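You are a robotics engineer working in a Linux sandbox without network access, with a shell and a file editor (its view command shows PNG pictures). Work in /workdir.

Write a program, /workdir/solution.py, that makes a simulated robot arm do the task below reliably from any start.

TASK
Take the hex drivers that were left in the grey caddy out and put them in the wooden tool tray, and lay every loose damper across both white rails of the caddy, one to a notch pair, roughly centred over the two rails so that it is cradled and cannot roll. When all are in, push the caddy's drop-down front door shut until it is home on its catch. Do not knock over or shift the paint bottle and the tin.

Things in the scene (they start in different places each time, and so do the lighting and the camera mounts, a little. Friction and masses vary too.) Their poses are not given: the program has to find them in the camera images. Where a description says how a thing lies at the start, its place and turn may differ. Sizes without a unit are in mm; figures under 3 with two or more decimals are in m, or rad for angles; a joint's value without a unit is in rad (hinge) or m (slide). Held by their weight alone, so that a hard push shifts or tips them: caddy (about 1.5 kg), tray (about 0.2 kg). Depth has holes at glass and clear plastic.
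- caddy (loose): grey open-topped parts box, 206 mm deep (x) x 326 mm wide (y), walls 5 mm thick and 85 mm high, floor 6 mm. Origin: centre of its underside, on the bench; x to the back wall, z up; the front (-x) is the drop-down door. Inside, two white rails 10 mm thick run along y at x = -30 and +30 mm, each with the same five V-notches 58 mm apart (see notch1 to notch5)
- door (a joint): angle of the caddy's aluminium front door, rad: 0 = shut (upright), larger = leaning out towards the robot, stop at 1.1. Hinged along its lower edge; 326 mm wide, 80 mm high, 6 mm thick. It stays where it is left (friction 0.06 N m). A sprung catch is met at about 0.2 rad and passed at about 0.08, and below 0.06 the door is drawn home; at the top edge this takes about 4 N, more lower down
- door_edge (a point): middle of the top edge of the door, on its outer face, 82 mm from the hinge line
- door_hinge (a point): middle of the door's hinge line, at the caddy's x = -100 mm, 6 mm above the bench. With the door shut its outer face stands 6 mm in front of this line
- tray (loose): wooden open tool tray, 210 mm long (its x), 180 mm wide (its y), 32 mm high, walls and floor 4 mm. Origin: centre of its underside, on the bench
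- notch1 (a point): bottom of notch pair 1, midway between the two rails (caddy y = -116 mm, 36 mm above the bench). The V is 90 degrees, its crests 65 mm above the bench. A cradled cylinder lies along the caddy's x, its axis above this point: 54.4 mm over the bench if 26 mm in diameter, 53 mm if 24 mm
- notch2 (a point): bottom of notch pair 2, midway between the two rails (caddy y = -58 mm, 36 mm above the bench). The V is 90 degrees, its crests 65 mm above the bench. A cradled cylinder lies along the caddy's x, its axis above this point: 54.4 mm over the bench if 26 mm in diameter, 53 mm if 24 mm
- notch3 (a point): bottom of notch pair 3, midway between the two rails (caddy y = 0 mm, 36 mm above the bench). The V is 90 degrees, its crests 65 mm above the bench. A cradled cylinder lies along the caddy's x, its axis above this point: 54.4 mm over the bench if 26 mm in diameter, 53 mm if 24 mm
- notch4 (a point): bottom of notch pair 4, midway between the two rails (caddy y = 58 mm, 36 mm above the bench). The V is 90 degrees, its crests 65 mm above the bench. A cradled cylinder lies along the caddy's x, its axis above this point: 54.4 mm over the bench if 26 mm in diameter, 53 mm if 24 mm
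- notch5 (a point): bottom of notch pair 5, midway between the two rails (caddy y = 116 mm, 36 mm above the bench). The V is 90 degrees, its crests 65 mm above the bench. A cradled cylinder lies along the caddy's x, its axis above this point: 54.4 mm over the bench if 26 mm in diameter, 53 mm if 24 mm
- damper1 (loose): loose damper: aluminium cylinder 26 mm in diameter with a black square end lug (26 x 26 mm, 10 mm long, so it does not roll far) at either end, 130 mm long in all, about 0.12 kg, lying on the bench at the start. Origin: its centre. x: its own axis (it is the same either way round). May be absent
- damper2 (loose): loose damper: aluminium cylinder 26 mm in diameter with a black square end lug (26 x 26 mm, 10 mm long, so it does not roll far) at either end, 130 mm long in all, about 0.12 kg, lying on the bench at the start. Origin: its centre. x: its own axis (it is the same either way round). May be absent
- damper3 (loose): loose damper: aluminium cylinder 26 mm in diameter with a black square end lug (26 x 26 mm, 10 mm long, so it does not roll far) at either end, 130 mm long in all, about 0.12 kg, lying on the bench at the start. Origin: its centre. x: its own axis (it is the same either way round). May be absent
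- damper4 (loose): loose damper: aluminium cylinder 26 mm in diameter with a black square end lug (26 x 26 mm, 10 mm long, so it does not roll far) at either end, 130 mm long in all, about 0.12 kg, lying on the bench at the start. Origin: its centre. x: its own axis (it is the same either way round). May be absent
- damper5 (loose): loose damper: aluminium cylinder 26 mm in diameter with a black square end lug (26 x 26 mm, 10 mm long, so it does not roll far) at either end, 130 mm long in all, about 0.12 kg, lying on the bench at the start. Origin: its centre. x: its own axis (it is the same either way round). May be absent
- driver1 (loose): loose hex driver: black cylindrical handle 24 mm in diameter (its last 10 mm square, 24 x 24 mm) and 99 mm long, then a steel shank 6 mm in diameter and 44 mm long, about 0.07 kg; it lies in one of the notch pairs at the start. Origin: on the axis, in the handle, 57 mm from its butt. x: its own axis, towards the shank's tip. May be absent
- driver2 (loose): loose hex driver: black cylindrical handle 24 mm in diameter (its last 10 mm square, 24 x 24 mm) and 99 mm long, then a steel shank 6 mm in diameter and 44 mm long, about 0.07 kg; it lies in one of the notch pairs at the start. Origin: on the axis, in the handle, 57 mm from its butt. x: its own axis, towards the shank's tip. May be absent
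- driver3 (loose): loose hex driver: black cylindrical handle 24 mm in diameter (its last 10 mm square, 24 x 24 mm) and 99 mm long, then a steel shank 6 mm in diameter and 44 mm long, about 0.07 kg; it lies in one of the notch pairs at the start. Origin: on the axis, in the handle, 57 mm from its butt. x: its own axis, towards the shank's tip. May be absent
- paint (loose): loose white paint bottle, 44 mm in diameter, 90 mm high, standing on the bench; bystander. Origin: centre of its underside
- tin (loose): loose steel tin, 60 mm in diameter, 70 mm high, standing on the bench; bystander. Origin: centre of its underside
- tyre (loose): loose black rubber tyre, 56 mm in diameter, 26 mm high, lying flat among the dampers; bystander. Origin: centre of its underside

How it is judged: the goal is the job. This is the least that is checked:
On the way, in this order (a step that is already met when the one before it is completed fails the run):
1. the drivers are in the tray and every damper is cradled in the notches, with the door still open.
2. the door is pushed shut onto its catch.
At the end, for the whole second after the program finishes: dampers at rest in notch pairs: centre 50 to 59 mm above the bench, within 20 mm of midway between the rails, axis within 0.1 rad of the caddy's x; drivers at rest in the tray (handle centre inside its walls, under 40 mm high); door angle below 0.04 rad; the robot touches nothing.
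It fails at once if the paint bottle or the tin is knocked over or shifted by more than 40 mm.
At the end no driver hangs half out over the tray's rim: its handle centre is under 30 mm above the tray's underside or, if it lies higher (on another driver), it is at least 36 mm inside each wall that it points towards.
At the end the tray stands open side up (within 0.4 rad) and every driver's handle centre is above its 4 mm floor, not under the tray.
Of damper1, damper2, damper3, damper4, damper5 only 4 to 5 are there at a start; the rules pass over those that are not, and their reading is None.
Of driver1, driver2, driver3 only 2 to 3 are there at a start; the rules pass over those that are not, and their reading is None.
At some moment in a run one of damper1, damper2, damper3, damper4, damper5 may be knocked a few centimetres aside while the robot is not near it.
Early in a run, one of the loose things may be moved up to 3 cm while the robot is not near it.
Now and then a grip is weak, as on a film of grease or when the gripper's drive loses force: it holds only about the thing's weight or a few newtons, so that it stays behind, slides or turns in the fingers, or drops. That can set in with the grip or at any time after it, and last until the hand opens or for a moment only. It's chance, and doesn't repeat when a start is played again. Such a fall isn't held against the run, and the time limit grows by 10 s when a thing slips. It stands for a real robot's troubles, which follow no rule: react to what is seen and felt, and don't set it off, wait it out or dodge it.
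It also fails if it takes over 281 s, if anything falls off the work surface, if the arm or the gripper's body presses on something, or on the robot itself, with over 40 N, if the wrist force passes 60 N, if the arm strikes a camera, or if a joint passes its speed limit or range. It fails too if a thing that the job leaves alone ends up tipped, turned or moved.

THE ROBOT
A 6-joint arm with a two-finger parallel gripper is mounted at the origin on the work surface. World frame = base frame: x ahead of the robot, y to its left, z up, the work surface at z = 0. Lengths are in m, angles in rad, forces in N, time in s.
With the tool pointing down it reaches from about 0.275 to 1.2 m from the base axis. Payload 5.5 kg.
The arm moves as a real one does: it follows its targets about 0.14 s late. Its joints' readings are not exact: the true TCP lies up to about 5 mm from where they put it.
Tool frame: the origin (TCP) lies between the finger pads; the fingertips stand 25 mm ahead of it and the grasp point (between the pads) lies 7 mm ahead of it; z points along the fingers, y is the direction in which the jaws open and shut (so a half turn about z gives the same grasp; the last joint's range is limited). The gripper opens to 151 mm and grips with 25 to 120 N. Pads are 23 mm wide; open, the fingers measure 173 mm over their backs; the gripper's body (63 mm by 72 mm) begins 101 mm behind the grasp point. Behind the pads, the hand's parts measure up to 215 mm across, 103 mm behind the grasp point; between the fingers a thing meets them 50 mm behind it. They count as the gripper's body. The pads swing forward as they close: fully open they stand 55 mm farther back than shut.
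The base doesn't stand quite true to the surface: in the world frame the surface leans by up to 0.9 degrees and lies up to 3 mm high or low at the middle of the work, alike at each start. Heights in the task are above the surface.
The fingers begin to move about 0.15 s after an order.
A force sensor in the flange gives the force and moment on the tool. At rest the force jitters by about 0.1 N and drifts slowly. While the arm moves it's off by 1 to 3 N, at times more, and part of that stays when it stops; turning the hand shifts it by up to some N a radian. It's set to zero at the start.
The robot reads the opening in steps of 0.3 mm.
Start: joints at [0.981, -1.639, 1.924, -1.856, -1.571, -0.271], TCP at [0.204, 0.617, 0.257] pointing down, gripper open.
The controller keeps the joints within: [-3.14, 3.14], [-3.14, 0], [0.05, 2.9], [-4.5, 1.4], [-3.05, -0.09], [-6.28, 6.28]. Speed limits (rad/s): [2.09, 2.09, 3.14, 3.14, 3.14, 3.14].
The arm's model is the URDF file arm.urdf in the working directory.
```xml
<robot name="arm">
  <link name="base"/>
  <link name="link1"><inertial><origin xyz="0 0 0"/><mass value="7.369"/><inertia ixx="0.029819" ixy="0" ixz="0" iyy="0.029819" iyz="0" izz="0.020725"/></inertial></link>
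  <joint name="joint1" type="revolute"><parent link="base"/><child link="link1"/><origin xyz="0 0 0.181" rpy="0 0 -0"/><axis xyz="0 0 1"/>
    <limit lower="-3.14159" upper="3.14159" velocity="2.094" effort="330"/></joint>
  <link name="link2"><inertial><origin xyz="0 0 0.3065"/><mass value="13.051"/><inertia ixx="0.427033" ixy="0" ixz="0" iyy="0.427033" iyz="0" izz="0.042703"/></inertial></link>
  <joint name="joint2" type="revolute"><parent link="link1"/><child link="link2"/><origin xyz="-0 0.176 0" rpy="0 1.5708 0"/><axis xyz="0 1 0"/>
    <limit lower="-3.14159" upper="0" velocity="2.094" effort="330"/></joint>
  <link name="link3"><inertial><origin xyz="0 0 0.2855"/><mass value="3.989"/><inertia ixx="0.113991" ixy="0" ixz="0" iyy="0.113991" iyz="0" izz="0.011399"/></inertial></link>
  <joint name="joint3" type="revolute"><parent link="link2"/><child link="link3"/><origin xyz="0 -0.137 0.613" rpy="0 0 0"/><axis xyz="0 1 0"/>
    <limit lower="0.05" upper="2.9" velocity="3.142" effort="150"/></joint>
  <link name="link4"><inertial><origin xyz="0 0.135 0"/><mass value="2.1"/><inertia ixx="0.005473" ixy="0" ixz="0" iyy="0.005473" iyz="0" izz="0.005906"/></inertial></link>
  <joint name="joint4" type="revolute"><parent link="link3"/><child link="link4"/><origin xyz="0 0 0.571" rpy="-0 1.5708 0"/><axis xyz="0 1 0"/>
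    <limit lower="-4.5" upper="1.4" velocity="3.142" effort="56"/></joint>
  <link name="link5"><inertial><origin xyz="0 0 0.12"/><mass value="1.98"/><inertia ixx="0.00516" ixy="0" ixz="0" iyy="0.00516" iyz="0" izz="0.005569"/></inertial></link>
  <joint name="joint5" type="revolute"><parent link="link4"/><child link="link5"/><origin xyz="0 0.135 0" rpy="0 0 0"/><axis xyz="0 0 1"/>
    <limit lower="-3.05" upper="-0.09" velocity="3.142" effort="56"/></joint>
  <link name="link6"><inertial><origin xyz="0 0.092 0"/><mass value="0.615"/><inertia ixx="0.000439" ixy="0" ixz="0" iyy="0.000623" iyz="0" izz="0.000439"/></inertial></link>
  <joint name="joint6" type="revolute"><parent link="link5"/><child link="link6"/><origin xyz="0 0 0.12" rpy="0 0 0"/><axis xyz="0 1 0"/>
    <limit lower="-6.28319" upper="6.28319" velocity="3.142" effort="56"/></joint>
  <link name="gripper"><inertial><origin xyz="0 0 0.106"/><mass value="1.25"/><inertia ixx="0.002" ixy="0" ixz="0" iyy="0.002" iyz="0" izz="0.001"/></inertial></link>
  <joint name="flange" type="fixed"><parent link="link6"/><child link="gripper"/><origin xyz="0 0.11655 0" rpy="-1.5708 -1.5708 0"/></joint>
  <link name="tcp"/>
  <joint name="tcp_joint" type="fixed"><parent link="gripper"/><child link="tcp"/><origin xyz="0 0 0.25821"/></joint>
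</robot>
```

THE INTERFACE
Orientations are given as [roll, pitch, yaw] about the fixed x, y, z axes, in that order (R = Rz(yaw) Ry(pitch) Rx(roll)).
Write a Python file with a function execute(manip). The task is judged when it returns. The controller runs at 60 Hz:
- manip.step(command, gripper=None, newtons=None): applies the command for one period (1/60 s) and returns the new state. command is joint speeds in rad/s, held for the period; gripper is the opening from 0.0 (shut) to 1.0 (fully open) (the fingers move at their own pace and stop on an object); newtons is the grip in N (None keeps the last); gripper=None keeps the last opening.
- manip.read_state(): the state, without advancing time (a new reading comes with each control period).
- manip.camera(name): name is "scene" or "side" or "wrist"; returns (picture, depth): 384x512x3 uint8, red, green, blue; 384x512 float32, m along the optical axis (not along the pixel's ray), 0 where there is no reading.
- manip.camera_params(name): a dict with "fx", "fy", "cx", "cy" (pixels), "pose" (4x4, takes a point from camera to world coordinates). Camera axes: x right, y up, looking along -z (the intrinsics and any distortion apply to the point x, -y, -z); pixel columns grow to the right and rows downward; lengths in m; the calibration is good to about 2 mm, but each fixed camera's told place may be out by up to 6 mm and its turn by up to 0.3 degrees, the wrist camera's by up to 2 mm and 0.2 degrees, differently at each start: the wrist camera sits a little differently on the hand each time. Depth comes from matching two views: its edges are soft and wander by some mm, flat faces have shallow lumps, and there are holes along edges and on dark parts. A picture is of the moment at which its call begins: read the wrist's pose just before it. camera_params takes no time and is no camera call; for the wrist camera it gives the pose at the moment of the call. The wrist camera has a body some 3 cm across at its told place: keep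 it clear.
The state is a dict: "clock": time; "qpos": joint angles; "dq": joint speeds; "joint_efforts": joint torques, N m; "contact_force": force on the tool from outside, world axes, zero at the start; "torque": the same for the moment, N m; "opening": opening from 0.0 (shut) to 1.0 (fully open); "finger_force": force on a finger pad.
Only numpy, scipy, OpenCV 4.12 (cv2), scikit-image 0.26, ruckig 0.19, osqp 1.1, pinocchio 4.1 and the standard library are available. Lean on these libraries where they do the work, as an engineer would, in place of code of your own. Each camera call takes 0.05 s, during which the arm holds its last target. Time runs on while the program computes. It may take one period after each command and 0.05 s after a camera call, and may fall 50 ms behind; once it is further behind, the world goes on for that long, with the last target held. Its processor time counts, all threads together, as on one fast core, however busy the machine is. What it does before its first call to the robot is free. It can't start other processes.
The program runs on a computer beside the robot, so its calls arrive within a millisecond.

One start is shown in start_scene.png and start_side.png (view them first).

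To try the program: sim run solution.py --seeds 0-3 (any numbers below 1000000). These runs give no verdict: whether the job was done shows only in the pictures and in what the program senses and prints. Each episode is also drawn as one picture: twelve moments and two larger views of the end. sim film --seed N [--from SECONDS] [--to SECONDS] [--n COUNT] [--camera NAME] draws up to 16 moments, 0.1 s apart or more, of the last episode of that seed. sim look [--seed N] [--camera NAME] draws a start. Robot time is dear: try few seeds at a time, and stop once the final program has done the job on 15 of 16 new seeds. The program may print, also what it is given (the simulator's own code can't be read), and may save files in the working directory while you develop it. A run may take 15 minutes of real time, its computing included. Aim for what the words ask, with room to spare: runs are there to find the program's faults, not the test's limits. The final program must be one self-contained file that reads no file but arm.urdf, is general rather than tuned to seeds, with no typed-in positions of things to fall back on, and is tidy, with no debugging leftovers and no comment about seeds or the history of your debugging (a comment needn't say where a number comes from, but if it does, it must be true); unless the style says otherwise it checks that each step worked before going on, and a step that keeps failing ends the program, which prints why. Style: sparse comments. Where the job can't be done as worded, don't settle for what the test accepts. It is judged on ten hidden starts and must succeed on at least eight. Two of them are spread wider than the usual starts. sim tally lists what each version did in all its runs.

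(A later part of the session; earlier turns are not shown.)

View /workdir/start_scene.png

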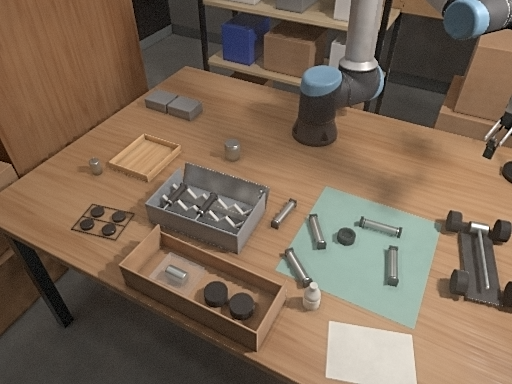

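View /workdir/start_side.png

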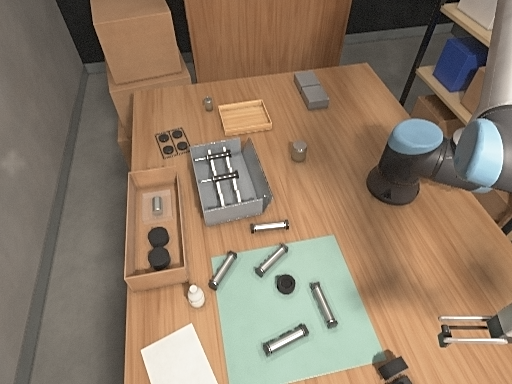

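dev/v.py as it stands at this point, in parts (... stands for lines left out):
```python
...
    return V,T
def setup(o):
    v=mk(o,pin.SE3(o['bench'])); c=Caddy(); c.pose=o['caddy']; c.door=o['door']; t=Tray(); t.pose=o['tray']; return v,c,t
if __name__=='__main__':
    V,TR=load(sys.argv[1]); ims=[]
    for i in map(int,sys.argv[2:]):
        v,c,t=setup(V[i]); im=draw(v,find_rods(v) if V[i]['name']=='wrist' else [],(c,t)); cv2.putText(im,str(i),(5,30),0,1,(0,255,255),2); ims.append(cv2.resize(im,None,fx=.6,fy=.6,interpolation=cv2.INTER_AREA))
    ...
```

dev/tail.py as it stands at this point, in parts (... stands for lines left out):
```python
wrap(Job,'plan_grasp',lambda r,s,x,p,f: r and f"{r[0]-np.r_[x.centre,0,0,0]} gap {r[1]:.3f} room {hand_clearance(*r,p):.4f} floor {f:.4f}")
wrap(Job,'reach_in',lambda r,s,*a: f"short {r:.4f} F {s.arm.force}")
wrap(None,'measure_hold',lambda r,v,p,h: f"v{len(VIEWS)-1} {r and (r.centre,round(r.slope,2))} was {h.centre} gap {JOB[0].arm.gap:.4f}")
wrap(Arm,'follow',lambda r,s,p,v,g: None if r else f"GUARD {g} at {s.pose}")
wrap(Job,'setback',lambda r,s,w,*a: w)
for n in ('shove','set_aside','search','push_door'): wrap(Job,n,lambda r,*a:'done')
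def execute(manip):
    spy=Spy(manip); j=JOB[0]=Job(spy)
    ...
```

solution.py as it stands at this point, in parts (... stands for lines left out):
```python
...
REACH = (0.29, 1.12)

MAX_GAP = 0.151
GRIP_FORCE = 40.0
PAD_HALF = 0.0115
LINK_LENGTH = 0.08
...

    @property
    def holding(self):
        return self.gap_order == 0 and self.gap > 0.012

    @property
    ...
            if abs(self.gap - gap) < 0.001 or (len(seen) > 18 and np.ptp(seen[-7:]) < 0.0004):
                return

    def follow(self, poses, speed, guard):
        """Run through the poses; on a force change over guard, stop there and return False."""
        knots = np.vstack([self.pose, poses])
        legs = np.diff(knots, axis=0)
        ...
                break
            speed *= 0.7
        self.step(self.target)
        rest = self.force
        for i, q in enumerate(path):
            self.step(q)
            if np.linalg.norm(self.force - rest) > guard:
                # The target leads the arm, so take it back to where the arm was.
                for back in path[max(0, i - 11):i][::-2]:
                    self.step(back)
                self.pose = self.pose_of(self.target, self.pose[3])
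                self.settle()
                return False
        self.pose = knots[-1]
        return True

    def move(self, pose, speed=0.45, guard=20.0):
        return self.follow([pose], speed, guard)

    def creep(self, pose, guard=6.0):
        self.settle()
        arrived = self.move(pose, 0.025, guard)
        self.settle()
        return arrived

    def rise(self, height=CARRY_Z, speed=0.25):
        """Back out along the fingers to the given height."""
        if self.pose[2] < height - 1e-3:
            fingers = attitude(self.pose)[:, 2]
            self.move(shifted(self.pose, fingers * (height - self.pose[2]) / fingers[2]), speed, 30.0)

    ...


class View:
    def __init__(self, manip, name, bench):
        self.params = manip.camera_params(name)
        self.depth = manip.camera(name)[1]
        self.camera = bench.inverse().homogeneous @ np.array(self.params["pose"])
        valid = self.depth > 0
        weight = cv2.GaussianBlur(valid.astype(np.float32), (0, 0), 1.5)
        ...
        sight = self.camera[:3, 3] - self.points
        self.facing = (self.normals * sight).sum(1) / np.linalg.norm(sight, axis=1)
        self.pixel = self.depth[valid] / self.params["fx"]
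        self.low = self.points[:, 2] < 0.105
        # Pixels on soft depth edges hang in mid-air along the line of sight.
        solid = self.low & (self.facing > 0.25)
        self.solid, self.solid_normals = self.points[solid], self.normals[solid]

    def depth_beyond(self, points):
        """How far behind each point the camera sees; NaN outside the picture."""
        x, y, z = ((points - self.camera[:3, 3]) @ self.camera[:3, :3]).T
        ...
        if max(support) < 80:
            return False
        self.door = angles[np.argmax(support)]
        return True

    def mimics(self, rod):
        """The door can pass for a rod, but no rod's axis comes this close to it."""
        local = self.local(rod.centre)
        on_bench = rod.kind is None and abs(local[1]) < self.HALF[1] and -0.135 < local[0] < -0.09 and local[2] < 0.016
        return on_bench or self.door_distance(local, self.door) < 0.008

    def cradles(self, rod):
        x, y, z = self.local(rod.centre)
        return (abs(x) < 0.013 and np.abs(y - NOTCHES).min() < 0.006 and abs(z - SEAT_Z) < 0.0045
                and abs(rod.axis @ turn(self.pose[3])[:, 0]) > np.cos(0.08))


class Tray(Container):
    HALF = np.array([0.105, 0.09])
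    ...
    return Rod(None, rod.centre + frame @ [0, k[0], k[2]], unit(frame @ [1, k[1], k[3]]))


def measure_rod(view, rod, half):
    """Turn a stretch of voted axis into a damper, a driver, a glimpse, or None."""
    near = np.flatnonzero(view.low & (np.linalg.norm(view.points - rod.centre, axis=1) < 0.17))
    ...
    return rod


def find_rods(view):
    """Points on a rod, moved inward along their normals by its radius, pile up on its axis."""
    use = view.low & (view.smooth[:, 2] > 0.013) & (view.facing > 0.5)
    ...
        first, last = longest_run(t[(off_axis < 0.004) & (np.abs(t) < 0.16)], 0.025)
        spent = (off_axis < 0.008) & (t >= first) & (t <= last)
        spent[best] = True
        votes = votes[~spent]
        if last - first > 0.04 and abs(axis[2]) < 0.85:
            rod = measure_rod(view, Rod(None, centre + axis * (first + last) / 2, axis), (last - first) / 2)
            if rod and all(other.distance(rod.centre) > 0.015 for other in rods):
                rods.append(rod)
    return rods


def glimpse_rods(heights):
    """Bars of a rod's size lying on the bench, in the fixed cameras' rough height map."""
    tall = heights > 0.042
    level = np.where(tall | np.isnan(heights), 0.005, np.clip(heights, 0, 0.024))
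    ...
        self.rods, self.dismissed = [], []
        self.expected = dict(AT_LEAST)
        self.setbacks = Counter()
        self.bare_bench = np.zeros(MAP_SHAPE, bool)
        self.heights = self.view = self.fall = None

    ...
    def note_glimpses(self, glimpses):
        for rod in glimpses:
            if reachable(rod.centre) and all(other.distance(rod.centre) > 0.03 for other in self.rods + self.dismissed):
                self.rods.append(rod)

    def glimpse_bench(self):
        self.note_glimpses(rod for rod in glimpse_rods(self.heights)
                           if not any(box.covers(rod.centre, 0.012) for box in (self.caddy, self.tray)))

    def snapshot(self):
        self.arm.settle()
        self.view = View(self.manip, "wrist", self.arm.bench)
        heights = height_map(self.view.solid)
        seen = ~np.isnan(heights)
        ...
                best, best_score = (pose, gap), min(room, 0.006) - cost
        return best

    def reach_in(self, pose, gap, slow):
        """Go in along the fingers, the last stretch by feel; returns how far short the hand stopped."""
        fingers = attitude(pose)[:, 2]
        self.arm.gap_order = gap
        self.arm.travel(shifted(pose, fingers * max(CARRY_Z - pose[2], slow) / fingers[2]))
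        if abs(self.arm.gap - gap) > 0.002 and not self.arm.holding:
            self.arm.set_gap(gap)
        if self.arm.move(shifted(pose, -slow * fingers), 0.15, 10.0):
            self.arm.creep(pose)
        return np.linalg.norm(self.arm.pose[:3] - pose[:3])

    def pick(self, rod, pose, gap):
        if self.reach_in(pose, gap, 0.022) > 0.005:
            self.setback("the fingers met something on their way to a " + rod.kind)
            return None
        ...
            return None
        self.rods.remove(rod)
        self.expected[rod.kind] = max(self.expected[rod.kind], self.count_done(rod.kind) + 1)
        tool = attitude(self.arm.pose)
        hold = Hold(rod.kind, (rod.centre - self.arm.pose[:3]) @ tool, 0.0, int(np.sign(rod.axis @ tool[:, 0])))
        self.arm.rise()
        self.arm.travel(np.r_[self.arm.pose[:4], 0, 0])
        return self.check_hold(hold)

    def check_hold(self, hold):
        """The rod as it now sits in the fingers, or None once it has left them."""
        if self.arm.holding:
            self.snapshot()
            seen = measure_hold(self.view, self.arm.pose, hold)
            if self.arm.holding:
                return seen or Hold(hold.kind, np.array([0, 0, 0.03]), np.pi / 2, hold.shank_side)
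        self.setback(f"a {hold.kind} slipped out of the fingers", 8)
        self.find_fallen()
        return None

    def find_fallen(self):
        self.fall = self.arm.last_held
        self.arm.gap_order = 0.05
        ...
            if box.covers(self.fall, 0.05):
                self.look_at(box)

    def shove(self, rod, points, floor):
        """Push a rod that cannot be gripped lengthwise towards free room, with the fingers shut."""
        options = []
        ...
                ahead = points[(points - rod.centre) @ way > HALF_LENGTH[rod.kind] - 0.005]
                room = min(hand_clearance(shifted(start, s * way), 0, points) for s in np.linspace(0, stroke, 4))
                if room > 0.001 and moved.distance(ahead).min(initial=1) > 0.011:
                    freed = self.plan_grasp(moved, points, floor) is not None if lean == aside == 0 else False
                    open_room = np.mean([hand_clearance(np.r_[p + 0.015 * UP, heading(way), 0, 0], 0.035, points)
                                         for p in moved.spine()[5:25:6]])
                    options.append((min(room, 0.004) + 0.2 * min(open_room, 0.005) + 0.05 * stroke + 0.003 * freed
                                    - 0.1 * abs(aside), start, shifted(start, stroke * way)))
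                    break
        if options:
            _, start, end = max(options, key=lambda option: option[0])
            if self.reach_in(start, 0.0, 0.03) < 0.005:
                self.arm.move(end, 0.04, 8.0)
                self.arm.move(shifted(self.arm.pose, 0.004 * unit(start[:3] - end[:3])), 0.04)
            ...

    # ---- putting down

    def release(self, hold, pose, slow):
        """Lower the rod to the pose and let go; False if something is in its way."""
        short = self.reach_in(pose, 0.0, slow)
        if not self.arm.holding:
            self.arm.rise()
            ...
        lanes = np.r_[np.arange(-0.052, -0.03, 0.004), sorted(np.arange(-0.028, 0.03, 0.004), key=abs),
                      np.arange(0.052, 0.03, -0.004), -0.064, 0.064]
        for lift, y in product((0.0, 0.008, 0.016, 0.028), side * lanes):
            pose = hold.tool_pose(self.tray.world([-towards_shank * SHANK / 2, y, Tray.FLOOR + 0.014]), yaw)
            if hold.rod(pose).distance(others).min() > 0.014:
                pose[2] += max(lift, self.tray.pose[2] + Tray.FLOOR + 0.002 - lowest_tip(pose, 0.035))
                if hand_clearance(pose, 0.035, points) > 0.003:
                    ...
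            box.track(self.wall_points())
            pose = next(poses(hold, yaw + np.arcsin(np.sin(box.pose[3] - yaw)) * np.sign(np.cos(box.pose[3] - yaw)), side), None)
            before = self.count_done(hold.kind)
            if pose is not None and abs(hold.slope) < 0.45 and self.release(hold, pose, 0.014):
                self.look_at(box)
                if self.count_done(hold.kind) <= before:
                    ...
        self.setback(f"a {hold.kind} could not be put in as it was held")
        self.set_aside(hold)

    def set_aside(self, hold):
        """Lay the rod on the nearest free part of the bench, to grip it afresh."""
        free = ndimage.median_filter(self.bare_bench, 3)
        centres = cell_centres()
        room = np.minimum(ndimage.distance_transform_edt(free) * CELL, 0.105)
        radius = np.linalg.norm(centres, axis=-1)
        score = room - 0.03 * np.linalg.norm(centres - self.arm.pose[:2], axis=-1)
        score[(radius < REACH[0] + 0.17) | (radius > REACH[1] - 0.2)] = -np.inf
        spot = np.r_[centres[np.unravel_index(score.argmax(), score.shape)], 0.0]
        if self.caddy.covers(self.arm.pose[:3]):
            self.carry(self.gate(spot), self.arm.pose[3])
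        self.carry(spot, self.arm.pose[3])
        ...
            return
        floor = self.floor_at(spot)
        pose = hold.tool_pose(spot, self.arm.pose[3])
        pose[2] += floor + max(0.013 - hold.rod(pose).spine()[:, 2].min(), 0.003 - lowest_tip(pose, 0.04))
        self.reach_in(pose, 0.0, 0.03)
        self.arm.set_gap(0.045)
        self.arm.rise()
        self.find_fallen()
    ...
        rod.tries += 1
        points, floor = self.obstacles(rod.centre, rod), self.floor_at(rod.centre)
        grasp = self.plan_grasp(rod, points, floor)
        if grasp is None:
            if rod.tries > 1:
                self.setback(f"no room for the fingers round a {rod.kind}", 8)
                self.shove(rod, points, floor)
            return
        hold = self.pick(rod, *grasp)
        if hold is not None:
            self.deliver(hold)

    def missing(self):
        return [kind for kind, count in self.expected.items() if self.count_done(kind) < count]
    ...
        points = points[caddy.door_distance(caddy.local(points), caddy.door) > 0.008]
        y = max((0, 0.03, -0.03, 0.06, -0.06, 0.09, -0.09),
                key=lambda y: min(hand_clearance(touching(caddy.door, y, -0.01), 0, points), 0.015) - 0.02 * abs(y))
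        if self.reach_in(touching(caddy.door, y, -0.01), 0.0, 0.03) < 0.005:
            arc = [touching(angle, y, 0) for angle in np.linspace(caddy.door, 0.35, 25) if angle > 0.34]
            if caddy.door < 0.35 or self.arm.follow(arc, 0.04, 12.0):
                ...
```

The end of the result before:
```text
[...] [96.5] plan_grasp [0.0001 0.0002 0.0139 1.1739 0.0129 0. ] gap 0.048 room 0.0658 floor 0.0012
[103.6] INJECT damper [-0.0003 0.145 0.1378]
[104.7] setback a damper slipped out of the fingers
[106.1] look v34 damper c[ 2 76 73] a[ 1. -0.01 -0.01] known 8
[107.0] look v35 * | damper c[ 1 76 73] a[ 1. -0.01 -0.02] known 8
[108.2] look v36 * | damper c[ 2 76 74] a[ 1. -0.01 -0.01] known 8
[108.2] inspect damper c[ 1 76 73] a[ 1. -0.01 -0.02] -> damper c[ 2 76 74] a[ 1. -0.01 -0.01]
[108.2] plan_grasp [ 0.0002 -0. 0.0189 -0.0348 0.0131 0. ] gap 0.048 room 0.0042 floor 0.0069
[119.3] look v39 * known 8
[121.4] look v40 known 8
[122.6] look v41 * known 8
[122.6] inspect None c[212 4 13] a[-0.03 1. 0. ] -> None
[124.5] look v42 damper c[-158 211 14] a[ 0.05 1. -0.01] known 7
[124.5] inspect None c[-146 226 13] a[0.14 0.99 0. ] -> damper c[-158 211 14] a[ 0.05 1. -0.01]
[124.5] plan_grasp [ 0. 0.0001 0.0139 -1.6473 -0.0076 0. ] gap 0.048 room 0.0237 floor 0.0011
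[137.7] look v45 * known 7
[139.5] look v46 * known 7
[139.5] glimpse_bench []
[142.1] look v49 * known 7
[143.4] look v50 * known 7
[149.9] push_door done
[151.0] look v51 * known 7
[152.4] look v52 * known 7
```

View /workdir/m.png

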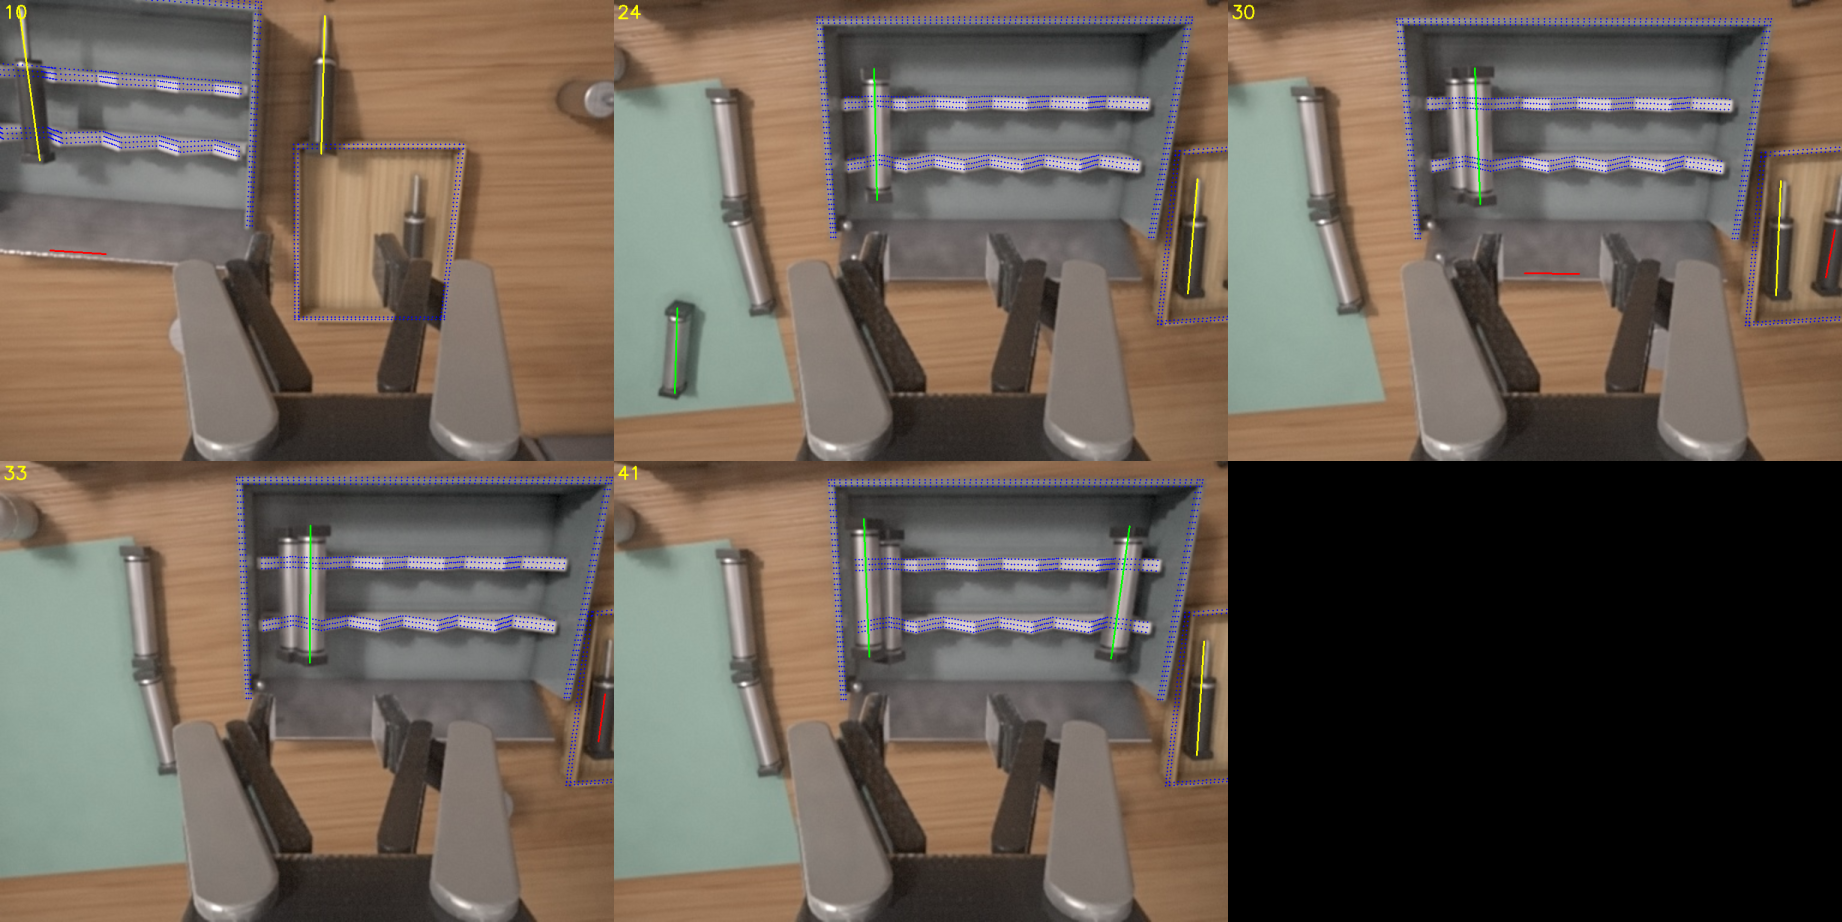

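```bash
cd /workdir; cat > dev/t4.py <<'E'
exec(open('dev/v.py').read().split("if __name__=='__main__':\n    V")[0])
np.set_printoptions(precision=1,suppress=True,linewidth=220)
for key in sys.argv[1:]:
    V,T=load(key); print(key)
    F=np.linalg.norm(T[:,1:4],axis=1); pk=np.flatnonzero((F>12)&(F==ndimage.maximum_filter1d(F,60)))
    for i in pk[:9]: print(round(T[i,0],1),'gap',round(T[i,4]*151),T[i-4:i+16,3])
    rows=[]
    for o in V:
        if o['name']=='wrist':
            v,c,t=setup(o); p=v.solid; l=c.local(p); m=(abs(l[:,0])<0.09)&(abs(l[:,1])<0.14)&(p[:,2]<0.018)
            if m.sum()>3000 and abs(c.local(o['pose'][:3])[:2]).max()<0.15: rows.append((o['pose'][2],np.median(p[m,2])))
    rows=np.array(rows); print('floor z vs tcp z',np.polyfit(rows[:,0],rows[:,1]*1000,1))
E
python dev/t4.py 7312 9547 8993 8967
```

```text
7312
12.4 gap 27 [1.1 1.3 1.4 1.1 2.7 2.3 7.6 3.5 3.4 3.  2.9 3.1 3.1 3.1 3.  3.2 3.3 3.2 3.1 2.2]
18.4 gap 22 [ 6.3 22.6 22.9 23.2 23.5 21.4 17.   9.5  2.4  0.3 -0.4 -0.3 -0.3  0.2 -0.1 -0.7 -0.3 -0.2 -0.1 -0.2]
26.6 gap 26 [0.5 0.3 0.6 0.7 2.2 3.6 6.1 2.8 2.4 2.6 2.6 2.6 2.8 2.7 2.4 2.7 2.4 2.4 2.1 2.2]
43.9 gap 23 [13.  14.9 14.4 15.3 16.  15.2 12.3  7.5  3.2  0.7 -1.  -1.  -1.2 -0.7 -0.6 -0.3 -0.8 -0.7 -0.6 -0.4]
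58.8 gap 22 [18.6 24.6 24.8 25.1 25.7 24.8 20.8 14.5  6.2  1.2  0.1 -0.4 -0.7 -0.5 -0.2 -0.6 -0.1 -0.  -0.2 -0. ]
70.4 gap 24 [ 0.1  0.5  0.9  3.4 22.2  2.2  4.5  5.7  5.7  5.9  5.7  6.   6.   5.8  6.1  5.6  5.5  4.3  2.9  1.4]
85.7 gap 24 [ 0.9  0.6  3.8  1.5 32.2  7.7  6.5  7.5  7.3  7.6  7.5  7.5  7.5  7.6  7.7  4.7  5.2  4.4  2.5  0.4]
97.5 gap 24 [ 0.6  0.6  0.4  2.7 11.7  6.4  4.4  4.5  4.5  5.   4.8  4.6  4.8  4.6  2.8  2.9  3.1  2.6 -0.3 -0.8]
106.4 gap 24 [ 1.2  0.9  1.2  4.7 12.6  6.9  4.9  4.9  5.   5.3  4.9  5.   4.8  4.8  5.1  4.8  4.4  4.4  3.6  2.7]
floor z vs tcp z [-6.7  4.3]
9547
12.3 gap 22 [ 0.2  0.5  0.4  0.7 15.1  7.2  5.9  5.2  5.3  5.   5.1  4.9  4.8  5.1  4.9  5.2  4.7  4.5  3.   1.3]
23.0 gap 22 [-2.1 -1.9 -1.6 -0.6 10.6  3.5  2.5  2.2  2.   2.4  2.3  2.3  2.   2.3  2.   2.2  2.4  2.   1.3  0.2]
29.3 gap 22 [19.1 18.8 18.9 19.  19.3 19.2 19.2 18.9 19.2 18.9 18.8 18.9 19.1 19.1 19.2  1.3  0.3  0.1 -0.6 -0.3]
37.1 gap 22 [-0.   0.  -0.1  1.  17.   7.5  5.6  5.4  5.8  5.3  5.6  5.5  5.4  5.2  5.3  5.5  4.9  4.7  3.1  1.1]
44.1 gap 22 [18.6 18.6 18.6 18.5 18.7 18.4 18.7 18.6 18.8 18.2 18.5  0.6 -0.3  0.3  0.2  0.4  0.2  0.4  0.3  0.5]
51.9 gap 22 [ 0.6  0.7  0.1  2.5 19.8  9.6  7.5  7.   7.2  7.2  6.9  7.   7.4  7.3  7.3  7.   6.8  6.3  5.   3. ]
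62.3 gap 22 [ 0.4  0.6  0.6  1.7 18.   8.6  6.9  6.6  6.7  6.9  6.8  6.5  6.7  6.6  6.5  6.3  6.3  5.9  4.6  2.8]
76.7 gap 24 [ 1.   0.8  0.9  3.6 29.8  5.9  6.8  6.8  6.8  6.8  6.8  6.9  7.1  6.8  6.5  6.7  6.3  5.5  3.2  1.3]
88.2 gap 24 [ 1.   1.2  1.   2.2 27.7  4.9  6.6  6.9  7.   7.1  7.2  7.2  7.3  7.2  7.4  7.2  6.7  5.7  3.8  1.9]
floor z vs tcp z [-5.3  8.3]
8993
28.2 gap 22 [ 0.2  0.  -0.2  1.3 15.5  7.   5.6  5.7  5.6  5.3  5.5  5.6  5.5  5.5  5.8  5.5  5.5  4.8  3.4  1.5]
43.6 gap 24 [ 0.4  0.   0.3  4.3 36.7 10.8  8.4  9.2  9.3  9.5  9.3  9.4  9.1  9.5  9.2  9.1  9.4  8.9  8.   5.7]
58.3 gap 24 [ 0.3  0.   0.1  3.  34.1 11.   8.6  9.3  9.3  9.3  9.3  9.5  9.3  9.4  9.5  8.9  8.6  7.7  5.8  1.7]
73.1 gap 24 [-0.3  0.2 -0.1  1.3 27.2  5.   6.4  6.2  6.6  7.   6.7  6.7  6.6  6.6  6.8  6.4  6.2  5.9  3.5  1.1]
88.2 gap 24 [-0.7 -0.4 -0.5  2.1 32.7  8.7  7.5  7.8  8.3  7.8  7.6  8.   7.5  7.7  7.8  7.8  7.6  6.3  4.1  0.7]
103.2 gap 24 [-0.3 -0.2 -0.5  4.  36.3 11.6  8.3  9.3  9.3  9.4  9.3  8.9  9.4  9.3  9.4  9.2  9.1  8.5  7.9  5.4]
floor z vs tcp z [ 1.5 10.1]
8967
13.2 gap 20 [-0.6 -0.7 -0.7  9.2 19.8  9.8  7.6  7.9  7.7  7.7  7.3  7.8  7.2  7.4  7.5  7.2  6.9  6.4  5.3  3.3]
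27.9 gap 22 [-1.3 -1.6 -1.7 -0.4 16.7 13.2  8.9  8.2  7.9  7.9  8.4  7.8  8.3  8.1  8.   8.1  7.9  7.9  7.2  5.6]
43.7 gap 24 [ 0.3  0.   0.3  2.2 24.2 22.3  5.8  7.2  8.8  8.1  8.5  8.3  8.2  8.2  8.3  8.8  8.6  7.9  7.3  5.2]
70.9 gap 24 [-0.3  0.2 -0.5  4.  29.4 24.1  9.3 10.  11.3 11.1 10.9 10.9 10.9 11.2 10.9 10.8 11.2 10.9  9.4  7.7]
85.5 gap 24 [-0.2 -0.6 -0.   2.3 28.8 28.   9.5 10.4 11.2 10.8 11.1 11.  11.7 11.  10.9 10.9 10.8 10.3  9.   6.6]
100.9 gap 24 [-1.  -1.   0.9  4.1 32.3 30.6 11.4 11.5 12.6 12.7 12.4 12.6 13.  12.6 12.6 12.4 12.4 11.9 10.7  8.7]
floor z vs tcp z [1.9 5.8]
```

```bash
cd /workdir; python - <<'E'
exec(open('dev/ed.py').read())
# arm
rep("self.gap_order == 0 and self.gap > 0.012","self.gap_order == 0 and self.gap > 0.015")
rep('''    def follow(self, poses, speed, guard):
        """Run through the poses; on a force change over guard, stop there and return False."""''','''    def follow(self, poses, speed, guard, careful=False):
        """Run through the poses; on a force change over guard, stop and return False.

        A careful move is watched until the arm has caught up, and also stops if the load is lost.
        """''')
rep('''        rest = self.force
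        for i, q in enumerate(path):
            self.step(q)
            if np.linalg.norm(self.force - rest) > guard:
                # The target leads the arm, so take it back to where the arm was.
                for back in path[max(0, i - 11):i][::-2]:
                    self.step(back)
''','''        rest, loaded = self.force, self.holding
        for i, q in enumerate(path + [path[-1]] * (12 * careful)):
            self.step(q)
            if np.linalg.norm(self.force - rest) > guard or (careful and loaded and not self.holding):
                # The target leads the arm, so take it back to where the arm was.
                back = path[max(0, min(i, len(path) - 4) - 12)]
                steps = int(np.max(np.abs(back - q) / (0.5 * DT * self.model.velocityLimit))) + 1
                for between in np.linspace(q, back, steps + 1)[1:]:
                    self.step(between)
''')
rep('''    def creep(self, pose, guard=6.0):
        self.settle()
        arrived = self.move(pose, 0.025, guard)
        self.settle()
        return arrived

''','')
rep('''        if self.arm.move(shifted(pose, -slow * fingers), 0.15, 10.0):
            self.arm.creep(pose)
''','''        if self.arm.follow([shifted(pose, -slow * fingers)], 0.1, 8.0, careful=True):
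            self.arm.follow([pose], 0.022, 5.0, careful=True)
''')
rep('''        if abs(self.arm.gap - gap) > 0.002 and not self.arm.holding:
            self.arm.set_gap(gap)
''','''        if loaded and not self.arm.holding:
            return np.inf
        if not loaded and abs(self.arm.gap - gap) > 0.002:
            self.arm.set_gap(gap)
''')
rep('''        fingers = attitude(pose)[:, 2]
        self.arm.gap_order = gap
''','''        fingers = attitude(pose)[:, 2]
        self.arm.gap_order = gap
''')
rep("def reach_in(self, pose, gap, slow):","def reach_in(self, pose, gap, slow=0.03, loaded=False):")
rep("if self.reach_in(pose, gap, 0.022) > 0.005:","if self.reach_in(pose, gap) > 0.006:")
rep("self.reach_in(start, 0.0, 0.03)","self.reach_in(start, 0.0)")
rep("self.reach_in(touching(caddy.door, y, -0.01), 0.0, 0.03)","self.reach_in(touching(caddy.door, y, -0.01), 0.0)")
rep("def release(self, hold, pose, slow):","def release(self, hold, pose):")
rep("short = self.reach_in(pose, 0.0, slow)","short = self.reach_in(pose, 0.0, loaded=True)")
rep("self.release(hold, pose, 0.014)","self.release(hold, pose)")
rep("Tray.FLOOR + 0.014]), yaw)\n            if hold.rod(pose).distance(others).min() > 0.014:","Tray.FLOOR + 0.017]), yaw)\n            if hold.rod(pose).distance(others).min() > 0.014:")
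# views
rep('''    def __init__(self, manip, name, bench):
        self.params = manip.camera_params(name)
        self.depth = manip.camera(name)[1]
''','''    def __init__(self, manip, name, bench, ceiling=0.135):
        self.params = manip.camera_params(name)
        picture, self.depth = manip.camera(name)
''')
rep("        self.low = self.points[:, 2] < 0.105\n","        self.grey = picture.mean(axis=2)[valid]\n        self.low = self.points[:, 2] < ceiling\n")
rep('View(self.manip, "wrist", self.arm.bench)','View(self.manip, "wrist", self.arm.bench, min(0.135, self.arm.pose[2] - 0.036))')
a=s.index("def measure_rod("); b=s.index("def find_rods(")
s=s[:a]+'''def lug_window(t, grey, first, last):
    """The middle of a stretch that is bright between two dark lugs, or None."""
    middles = np.arange(first + 0.061, last - 0.061, 0.002)
    contrast = []
    for middle in middles:
        lugs = [grey[np.abs(t - middle - end) < 0.004] for end in (-0.06, 0.06)]
        body = grey[np.abs(t - middle) < 0.052]
        seen = min(map(len, lugs + [body])) > 3
        contrast.append(max(lug.mean() for lug in lugs) / np.percentile(body, 25) if seen else 1.0)
    return middles[np.argmin(contrast)] if min(contrast, default=1.0) < 0.8 else None


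def measure_rod(view, rod, half):
    """Turn a stretch of voted axis into a damper, a driver, a glimpse, or None."""
    near = np.flatnonzero(view.low & (np.linalg.norm(view.points - rod.centre, axis=1) < 0.17))
    points = view.points[near]

    def coordinates():
        t, side, up = ((points - rod.centre) @ rod.frame()).T
        return t, side, up, (np.abs(side) < 0.006) & (up > 0.006) & (up < 0.02)

    for _ in range(3):
        t, side, up, _ = coordinates()
        skin = (np.abs(t) < half) & (np.abs(np.hypot(side, up) - 0.0125) < 0.004) & (view.facing[near] > 0.6)
        if skin.sum() < 100:
            return None
        bend = np.polyfit(side[skin], view.normals[near][skin] @ rod.frame()[:, 1], 1)[0]
        rod = fit_cylinder(points[skin], rod, 0.0125)
        t, side, up, crest = coordinates()
        if crest.sum() < 50 or not 1 / 0.024 < bend < 1 / 0.007:
            return None
        first, last = longest_run(t[crest], 0.007)
        if last - first < 0.138:
            break
        # It touches something of its own height: go by its lugs, or else by its round stretch.
        middle = lug_window(t[crest], view.grey[near][crest], max(first, -half - 0.075), min(last, half + 0.075))
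        if middle is None:
            first, last = max(first, -half - 0.004), min(last, half + 0.004)
            if last - first > 0.138:
                return None
            break
        rod.centre = rod.centre + middle * rod.axis
        half, first, last, t = 0.055, -0.065, 0.065, t - middle
    length = last - first
    beyond = view.depth_beyond(rod.centre + np.outer([first - 0.008, last + 0.008], rod.axis) + 0.012 * UP)
    rod.centre = rod.centre + rod.axis * (first + last) / 2
    t = t - (first + last) / 2
    if np.isnan(beyond).any() or beyond.min() < -0.1:
        return rod
    on_shank = (np.abs(np.abs(t) - length / 2 - 0.024) < 0.015) & (np.abs(side) < 0.006) & (np.abs(up - 0.002) < 0.006)
    ahead, behind = (len(np.unique(np.floor(t[on_shank & (sign * t > 0)] / 0.003))) for sign in (1, -1))
    if length > 0.116:
        rod.kind = "damper"
    elif length > 0.086 and max(ahead, behind) > 4 and beyond.min() > -0.015:
        rod.kind = "driver"
        rod.axis = rod.axis * (1 if ahead > behind else -1)
    elif length < 0.086 and beyond.min() > -0.015:
        return None
    return rod


'''+s[b:]
rep('''        votes = votes[~spent]
        if last''','''        if last''')
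rep('''                rods.append(rod)
    return rods
''','''                rods.append(rod)
                if rod.kind and np.any(rod.distance(votes) < 0.008):
                    spent = rod.distance(votes) < 0.008
        votes = votes[~spent]
    return rods
''')
# picking
rep('''        self.bare_bench = np.zeros''','''        self.overshoots = []
        self.bare_bench = np.zeros''')
rep('''    def pick(self, rod, pose, gap):
''','''    def depth_bias(self):
        """By how much earlier grips turned out deeper than planned."""
        return np.clip(np.median(self.overshoots), 0, 0.004) if self.overshoots else 0.0

    def grip(self, rod, pose, gap, width):
''')
rep('''        if self.reach_in(pose, gap) > 0.006:
            self.setback("the fingers met something on their way to a " + rod.kind)
            return None
        self.arm.set_gap(0.0)
        if not 0.018 < self.arm.gap < 0.038:
            self.arm.set_gap(gap)
            self.setback("the fingers did not close on the " + rod.kind)
            return None
''','''        if self.reach_in(shifted(pose, self.depth_bias() * UP), gap) > 0.006:
            self.setback(f"the fingers met something on their way to a {rod.kind}")
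            return False
        self.arm.set_gap(0.0)
        if not -0.008 < self.arm.gap - width < 0.012:
            self.arm.set_gap(gap)
            self.setback(f"the fingers did not close on a {rod.kind}")
            return False
''')
rep('''        tool = attitude(self.arm.pose)
        hold = Hold(rod.kind, (rod.centre - self.arm.pose[:3]) @ tool, 0.0, int(np.sign(rod.axis @ tool[:, 0])))
        self.arm.rise()
        self.arm.travel(np.r_[self.arm.pose[:4], 0, 0])
        return self.check_hold(hold)
''','''        return True

    def pick(self, rod, pose, gap):
        if not self.grip(rod, pose, gap, 2 * RADIUS[rod.kind]):
            return None
        tool = attitude(self.arm.pose)
        planned = Hold(rod.kind, (rod.centre - self.arm.pose[:3]) @ tool, 0.0, int(np.sign(rod.axis @ tool[:, 0])))
        self.arm.travel(np.r_[self.arm.pose[:2] - tool[:2, 2] * self.arm.pose[2] * 0, 0, 0, 0, 0]) if False else None
        self.arm.rise()
        self.arm.travel(np.r_[self.arm.pose[:4], 0, 0])
        hold = self.check_hold(planned)
        if hold is not None:
            self.overshoots.append(planned.centre[2] - hold.centre[2])
        return hold
''')
rep("        self.arm.travel(np.r_[self.arm.pose[:2] - tool[:2, 2] * self.arm.pose[2] * 0, 0, 0, 0, 0]) if False else None\n","")
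rep('''            if self.arm.holding:
                return seen or Hold(hold.kind, np.array([0, 0, 0.03]), np.pi / 2, hold.shank_side)
        self.setback(f"a {hold.kind} slipped out of the fingers", 8)
        self.find_fallen()
        return None
''','''            if self.arm.holding:
                hold = seen or Hold(hold.kind, np.array([0, 0, 0.03]), np.pi / 2, hold.shank_side)
                self.view.drop_solid(hold.rod(self.arm.pose).distance(self.view.solid) < 0.025)
                return hold
        self.setback(f"a {hold.kind} slipped out of the fingers", 8)
        self.find_fallen()
        return None
''')
rep('''    def depth_beyond(self''','''    def drop_solid(self, mask):
        self.solid, self.solid_normals = self.solid[~mask], self.solid_normals[~mask]

    def depth_beyond(self''')
rep('''    def shove(self, rod, points, floor):''','''    def plan_end_grasp(self, rod, points, floor):
        """The best pose for a grip over a damper's two ends, or None if the hand has no room."""
        if rod.kind != "damper" or abs(rod.axis[2]) > 0.15:
            return None
        yaw = self.arm.nearest_yaw(heading(rod.axis) + np.pi / 2)
        length = 2 * HALF_LENGTH[rod.kind]
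        best, best_score = None, -np.inf
        for aside, pitch, depth in product((0, 0.004, -0.004, 0.008, -0.008), (0, 0.15, -0.15, 0.3, -0.3),
                                           (0.007, 0.002, -0.003)):
            pose = np.r_[rod.centre + aside * turn(yaw)[:, 0], yaw, pitch, 0]
            pose = shifted(pose, attitude(pose)[:, 2] * (depth - tip_offset(length)))
            room = min(hand_clearance(pose, gap, points) for gap in (END_GAP, 0.138, length))
            score = min(room, 0.005) - 0.2 * abs(aside) - 0.005 * abs(pitch) + 0.2 * depth
            if room > 0.0015 and lowest_tip(pose, length) > floor + 0.004 and score > best_score:
                best, best_score = pose, score
        return best

    def move_by_ends(self, rod, pose):
        """Lift a damper out of a tight place by its ends and lay it on the open bench."""
        if not self.grip(rod, pose, END_GAP, 2 * HALF_LENGTH[rod.kind]):
            return
        hang = self.arm.pose[2] - rod.centre[2]
        spot = self.free_spot()
        self.arm.travel(np.r_[spot[:2], CARRY_Z + 0.01, pose[3:]], 0.25)
        self.snapshot()
        self.reach_in(np.r_[spot[:2], self.floor_at(spot) + 0.017 + hang, pose[3:]], 0.0, loaded=True)
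        if self.arm.holding:
            self.arm.set_gap(END_GAP)
        self.arm.rise()
        self.find_fallen()

    def shove(self, rod, points, floor):''')
rep("GRIP_FORCE = 40.0","END_GAP = 0.146\nGRIP_FORCE = 40.0")
rep('''                    freed = self.plan_grasp(moved, points, floor) is not None if lean == aside == 0 else False
''','')
rep('''0.05 * stroke + 0.003 * freed
                                    - 0.1 * abs(aside), start, shifted(start, stroke * way)))''','''0.05 * stroke - 0.1 * abs(aside),
                                    start, shifted(start, stroke * way)))''')
rep('''    def set_aside(self, hold):
        """Lay the rod on the nearest free part of the bench, to grip it afresh."""
''','''    def free_spot(self):
''')
rep('''        spot = np.r_[centres[np.unravel_index(score.argmax(), score.shape)], 0.0]
''','''        return np.r_[centres[np.unravel_index(score.argmax(), score.shape)], 0.0]

    def set_aside(self, hold):
        """Lay the rod on the open bench, to grip it afresh."""
        spot = self.free_spot()
''')
rep('''0.013 - hold.rod(pose).spine()[:, 2].min(), 0.003 - lowest_tip(pose, 0.04))
        self.reach_in(pose, 0.0, 0.03)
''','''0.016 - hold.rod(pose).spine()[:, 2].min(), 0.005 - lowest_tip(pose, 0.025))
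        self.reach_in(pose, 0.0, loaded=True)
''')
rep('''        if grasp is None:
            if rod.tries > 1:
                self.setback(f"no room for the fingers round a {rod.kind}", 8)
                self.shove(rod, points, floor)
            return
        hold = self.pick(rod, *grasp)
        if hold is not None:
            self.deliver(hold)
''','''        if grasp is not None:
            hold = self.pick(rod, *grasp)
            if hold is not None:
                self.deliver(hold)
        elif rod.tries > 1:
            self.setback(f"no room for the fingers across a {rod.kind}", 8)
            by_ends = self.plan_end_grasp(rod, points, floor)
            if by_ends is not None:
                self.move_by_ends(rod, by_ends)
            else:
                self.shove(rod, points, floor)
''')
E
sed -i "s/lambda r,s,p,v,g: None/lambda r,s,p,v,g,*a: None/; s/'shove','set_aside'/'shove','move_by_ends','set_aside'/" dev/tail.py
cat > dev/t5.py <<'E'
exec(open('dev/v.py').read().split("if __name__=='__main__':\n    V")[0])
for key in sys.argv[1:]:
    V,T=load(key); print('==',key)
    for i,o in enumerate(V):
        if o['name']=='wrist' and o['pose'][2]>0.2:
            v,c,t=setup(o); t0=time.time(); rods=find_rods(v)
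            print(i,f'{time.time()-t0:.2f}',' '.join(f"{(r.kind or '?')[:2]}{'M' if c.mimics(r) else ''}({','.join(str(int(x)) for x in c.local(r.centre)*1000)})" for r in sorted(rods,key=lambda r:r.centre[1]) if r.kind or r.centre[2]<0.03 or c.covers(r.centre,.09)))
E
python dev/t5.py 7312 8967; python dev/v.py 7312 20 21 22 24 33 41
```

View /workdir/m.png

```text
== 7312
2 0.13 ?(-33,-109,46) ?(-38,5,46)
3 0.12 dr(-12,-114,48) dr(-11,2,48) dr(-10,60,48) da(-30,286,7) da(-233,305,8) da(-287,382,8)
4 0.11 dr(-11,-114,53) dr(-7,2,53) dr(-5,60,52)
7 0.11 dr(-135,-347,16)
8 0.11 dr(-7,-1,52) dr(-5,56,52) da(-23,281,12) da(-225,304,13)
10 0.10 dr(17,-225,31) dr(-7,61,51)
11 0.10 dr(-140,-344,16)
12 0.06 dr(18,-225,32)
15 0.12 dr(-140,-343,16) dr(-143,-300,15)
16 0.16 dr(-4,57,52) ?M(-151,48,57) da(-20,283,12) da(-155,275,12) da(-279,386,13)
19 0.11 dr(-139,-344,15) dr(-141,-301,15) dr(-148,-241,15)
20 0.14 da(-20,281,13) da(-153,273,13) da(-24,419,11) da(-126,552,10)
21 0.14 da(-21,281,12) da(-153,272,12) da(-25,418,11) da(-127,552,10)
22 0.10 ?(96,147,77) ?(-97,276,14) ?(-283,380,14) da(-26,414,13) da(-127,549,11)
24 0.14 dr(-147,-248,17) da(-4,117,54) da(-21,282,11) da(-156,274,11) da(-283,386,12)
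25 0.17 dr(-141,-306,17) dr(-148,-246,16) da(-4,117,53) da(-22,284,11) da(-157,275,11) da(-280,386,12)
26 0.11 da(-2,115,56) ?(8,282,13) ?(-261,381,15)
27 0.14 ?(-149,-249,19) da(-1,114,56) ?M(-149,106,56) ?(-11,282,13) da(-279,386,13) ?(-138,551,11)
28 0.05 da(-268,384,13) ?(-148,546,11)
30 0.16 ?(-143,-307,18) dr(-148,-246,17) ?M(-151,22,57) da(-2,97,74) da(-20,284,12) da(-153,277,13)
31 0.15 dr(-143,-305,17) dr(-147,-246,17) da(-1,98,73) da(-19,284,11) da(-152,276,12)
32 0.14 da(0,96,74) da(-17,283,12) da(-151,275,13)
33 0.15 ?(-149,-247,17) da(-1,98,73) da(-20,284,11) da(-154,278,12)
34 0.17 ?(-139,-347,16) dr(-142,-304,16) dr(-147,-244,16) da(-1,99,72) da(-20,286,10) da(-155,277,11)
35 0.17 da(0,97,74) da(-19,283,12) da(-152,275,13)
38 0.17 dr(-141,-308,16) dr(-146,-250,15) da(-1,-118,54) da(-4,115,52) da(-24,282,9) da(-158,272,10)
39 0.08 ?(-149,271,15) da(-120,551,13)
41 0.19 dr(-147,-248,18) da(0,-116,56) da(6,134,73) da(-19,282,12) da(-154,275,13)
42 0.21 dr(-140,-306,17) dr(-146,-246,17) da(-1,-116,55) da(7,134,73) da(-21,284,11) da(-153,275,12)
43 0.14 ?(0,-117,57) da(6,134,74) da(-19,283,12)
44 0.15 ?(-1,-116,56) ?M(-152,-106,58) da(6,135,73) da(-20,283,11)
45 0.15 ?(-1,-116,56) da(7,135,73) da(-19,283,11)
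46 0.15 ?(0,-116,56) da(6,135,73) da(-20,283,11)
47 0.15 ?(0,-116,56) ?M(-151,-110,58) da(6,135,73) da(-19,283,11)
48 0.12 ?(0,-116,56) da(7,135,73) da(-19,284,11)
49 0.15 ?(-1,-116,56) ?M(-151,-108,57) da(6,135,73) da(-20,283,11)
50 0.13 ?(-1,-116,56) da(7,135,73) da(-20,284,11)
51 0.14 ?(-2,-116,56) ?M(-151,-108,57) da(6,135,73) da(-20,284,11)
== 8967
2 0.06 
3 0.08 dr(-12,-111,52) dr(-15,62,52) ?(58,255,13)
4 0.10 dr(-9,-115,51) dr(-9,58,51)
7 0.09 dr(-283,-367,14)
8 0.11 dr(-7,58,52) da(71,260,13) ?(-16,344,13)
11 0.11 dr(-286,-367,14) dr(-283,-318,14)
12 0.09 da(76,256,15) ?(-164,424,14)
15 0.07 ?(-294,-369,17) dr(-282,-320,17) da(-1,-115,55)
16 0.12 ?(-293,-370,16) ?(-292,-321,16) da(1,-114,53)
17 0.10 da(0,-115,53)
18 0.11 ?(-304,-321,17) daM(-157,97,49)
19 0.08 ?(-16,-115,53) ?M(-158,-60,48)
20 0.05 ?(-6,-115,53)
21 0.07 da(0,-114,52)
22 0.09 da(0,-115,52)
23 0.08 ?(-49,422,14) ?(-147,440,14)
24 0.09 ?(-32,-116,58) da(-50,422,14) da(-149,440,15)
27 0.10 da(3,-116,55) da(0,-59,55)
28 0.08 da(-144,444,14) ?(-282,487,14)
31 0.13 da(4,-116,55) da(-2,-58,55) da(-2,-1,55)
32 0.09 da(-287,487,14)
35 0.13 da(2,-116,55) da(-2,-57,54) da(-2,0,54) da(0,56,54)
36 0.15 
37 0.17 ?(-274,-366,12)
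38 0.10 dr(-280,-369,14) dr(-277,-319,14) da(-1,-54,51) ?(10,3,51)
41 0.13 da(5,-115,54) da(0,-57,54) da(-1,0,54) da(0,57,54)
42 0.14 ?(-22,-114,53) ?(-28,-56,53) da(-1,0,53) ?(-37,58,53)
43 0.07 da(8,-115,54) ?(-19,-57,54) ?(-19,57,53)
44 0.08 da(5,-115,54) ?(-25,-57,54) ?(-38,0,54) ?(-24,58,54)
45 0.10 da(4,-115,55) da(0,-57,55) da(0,0,55) da(1,57,54)
```

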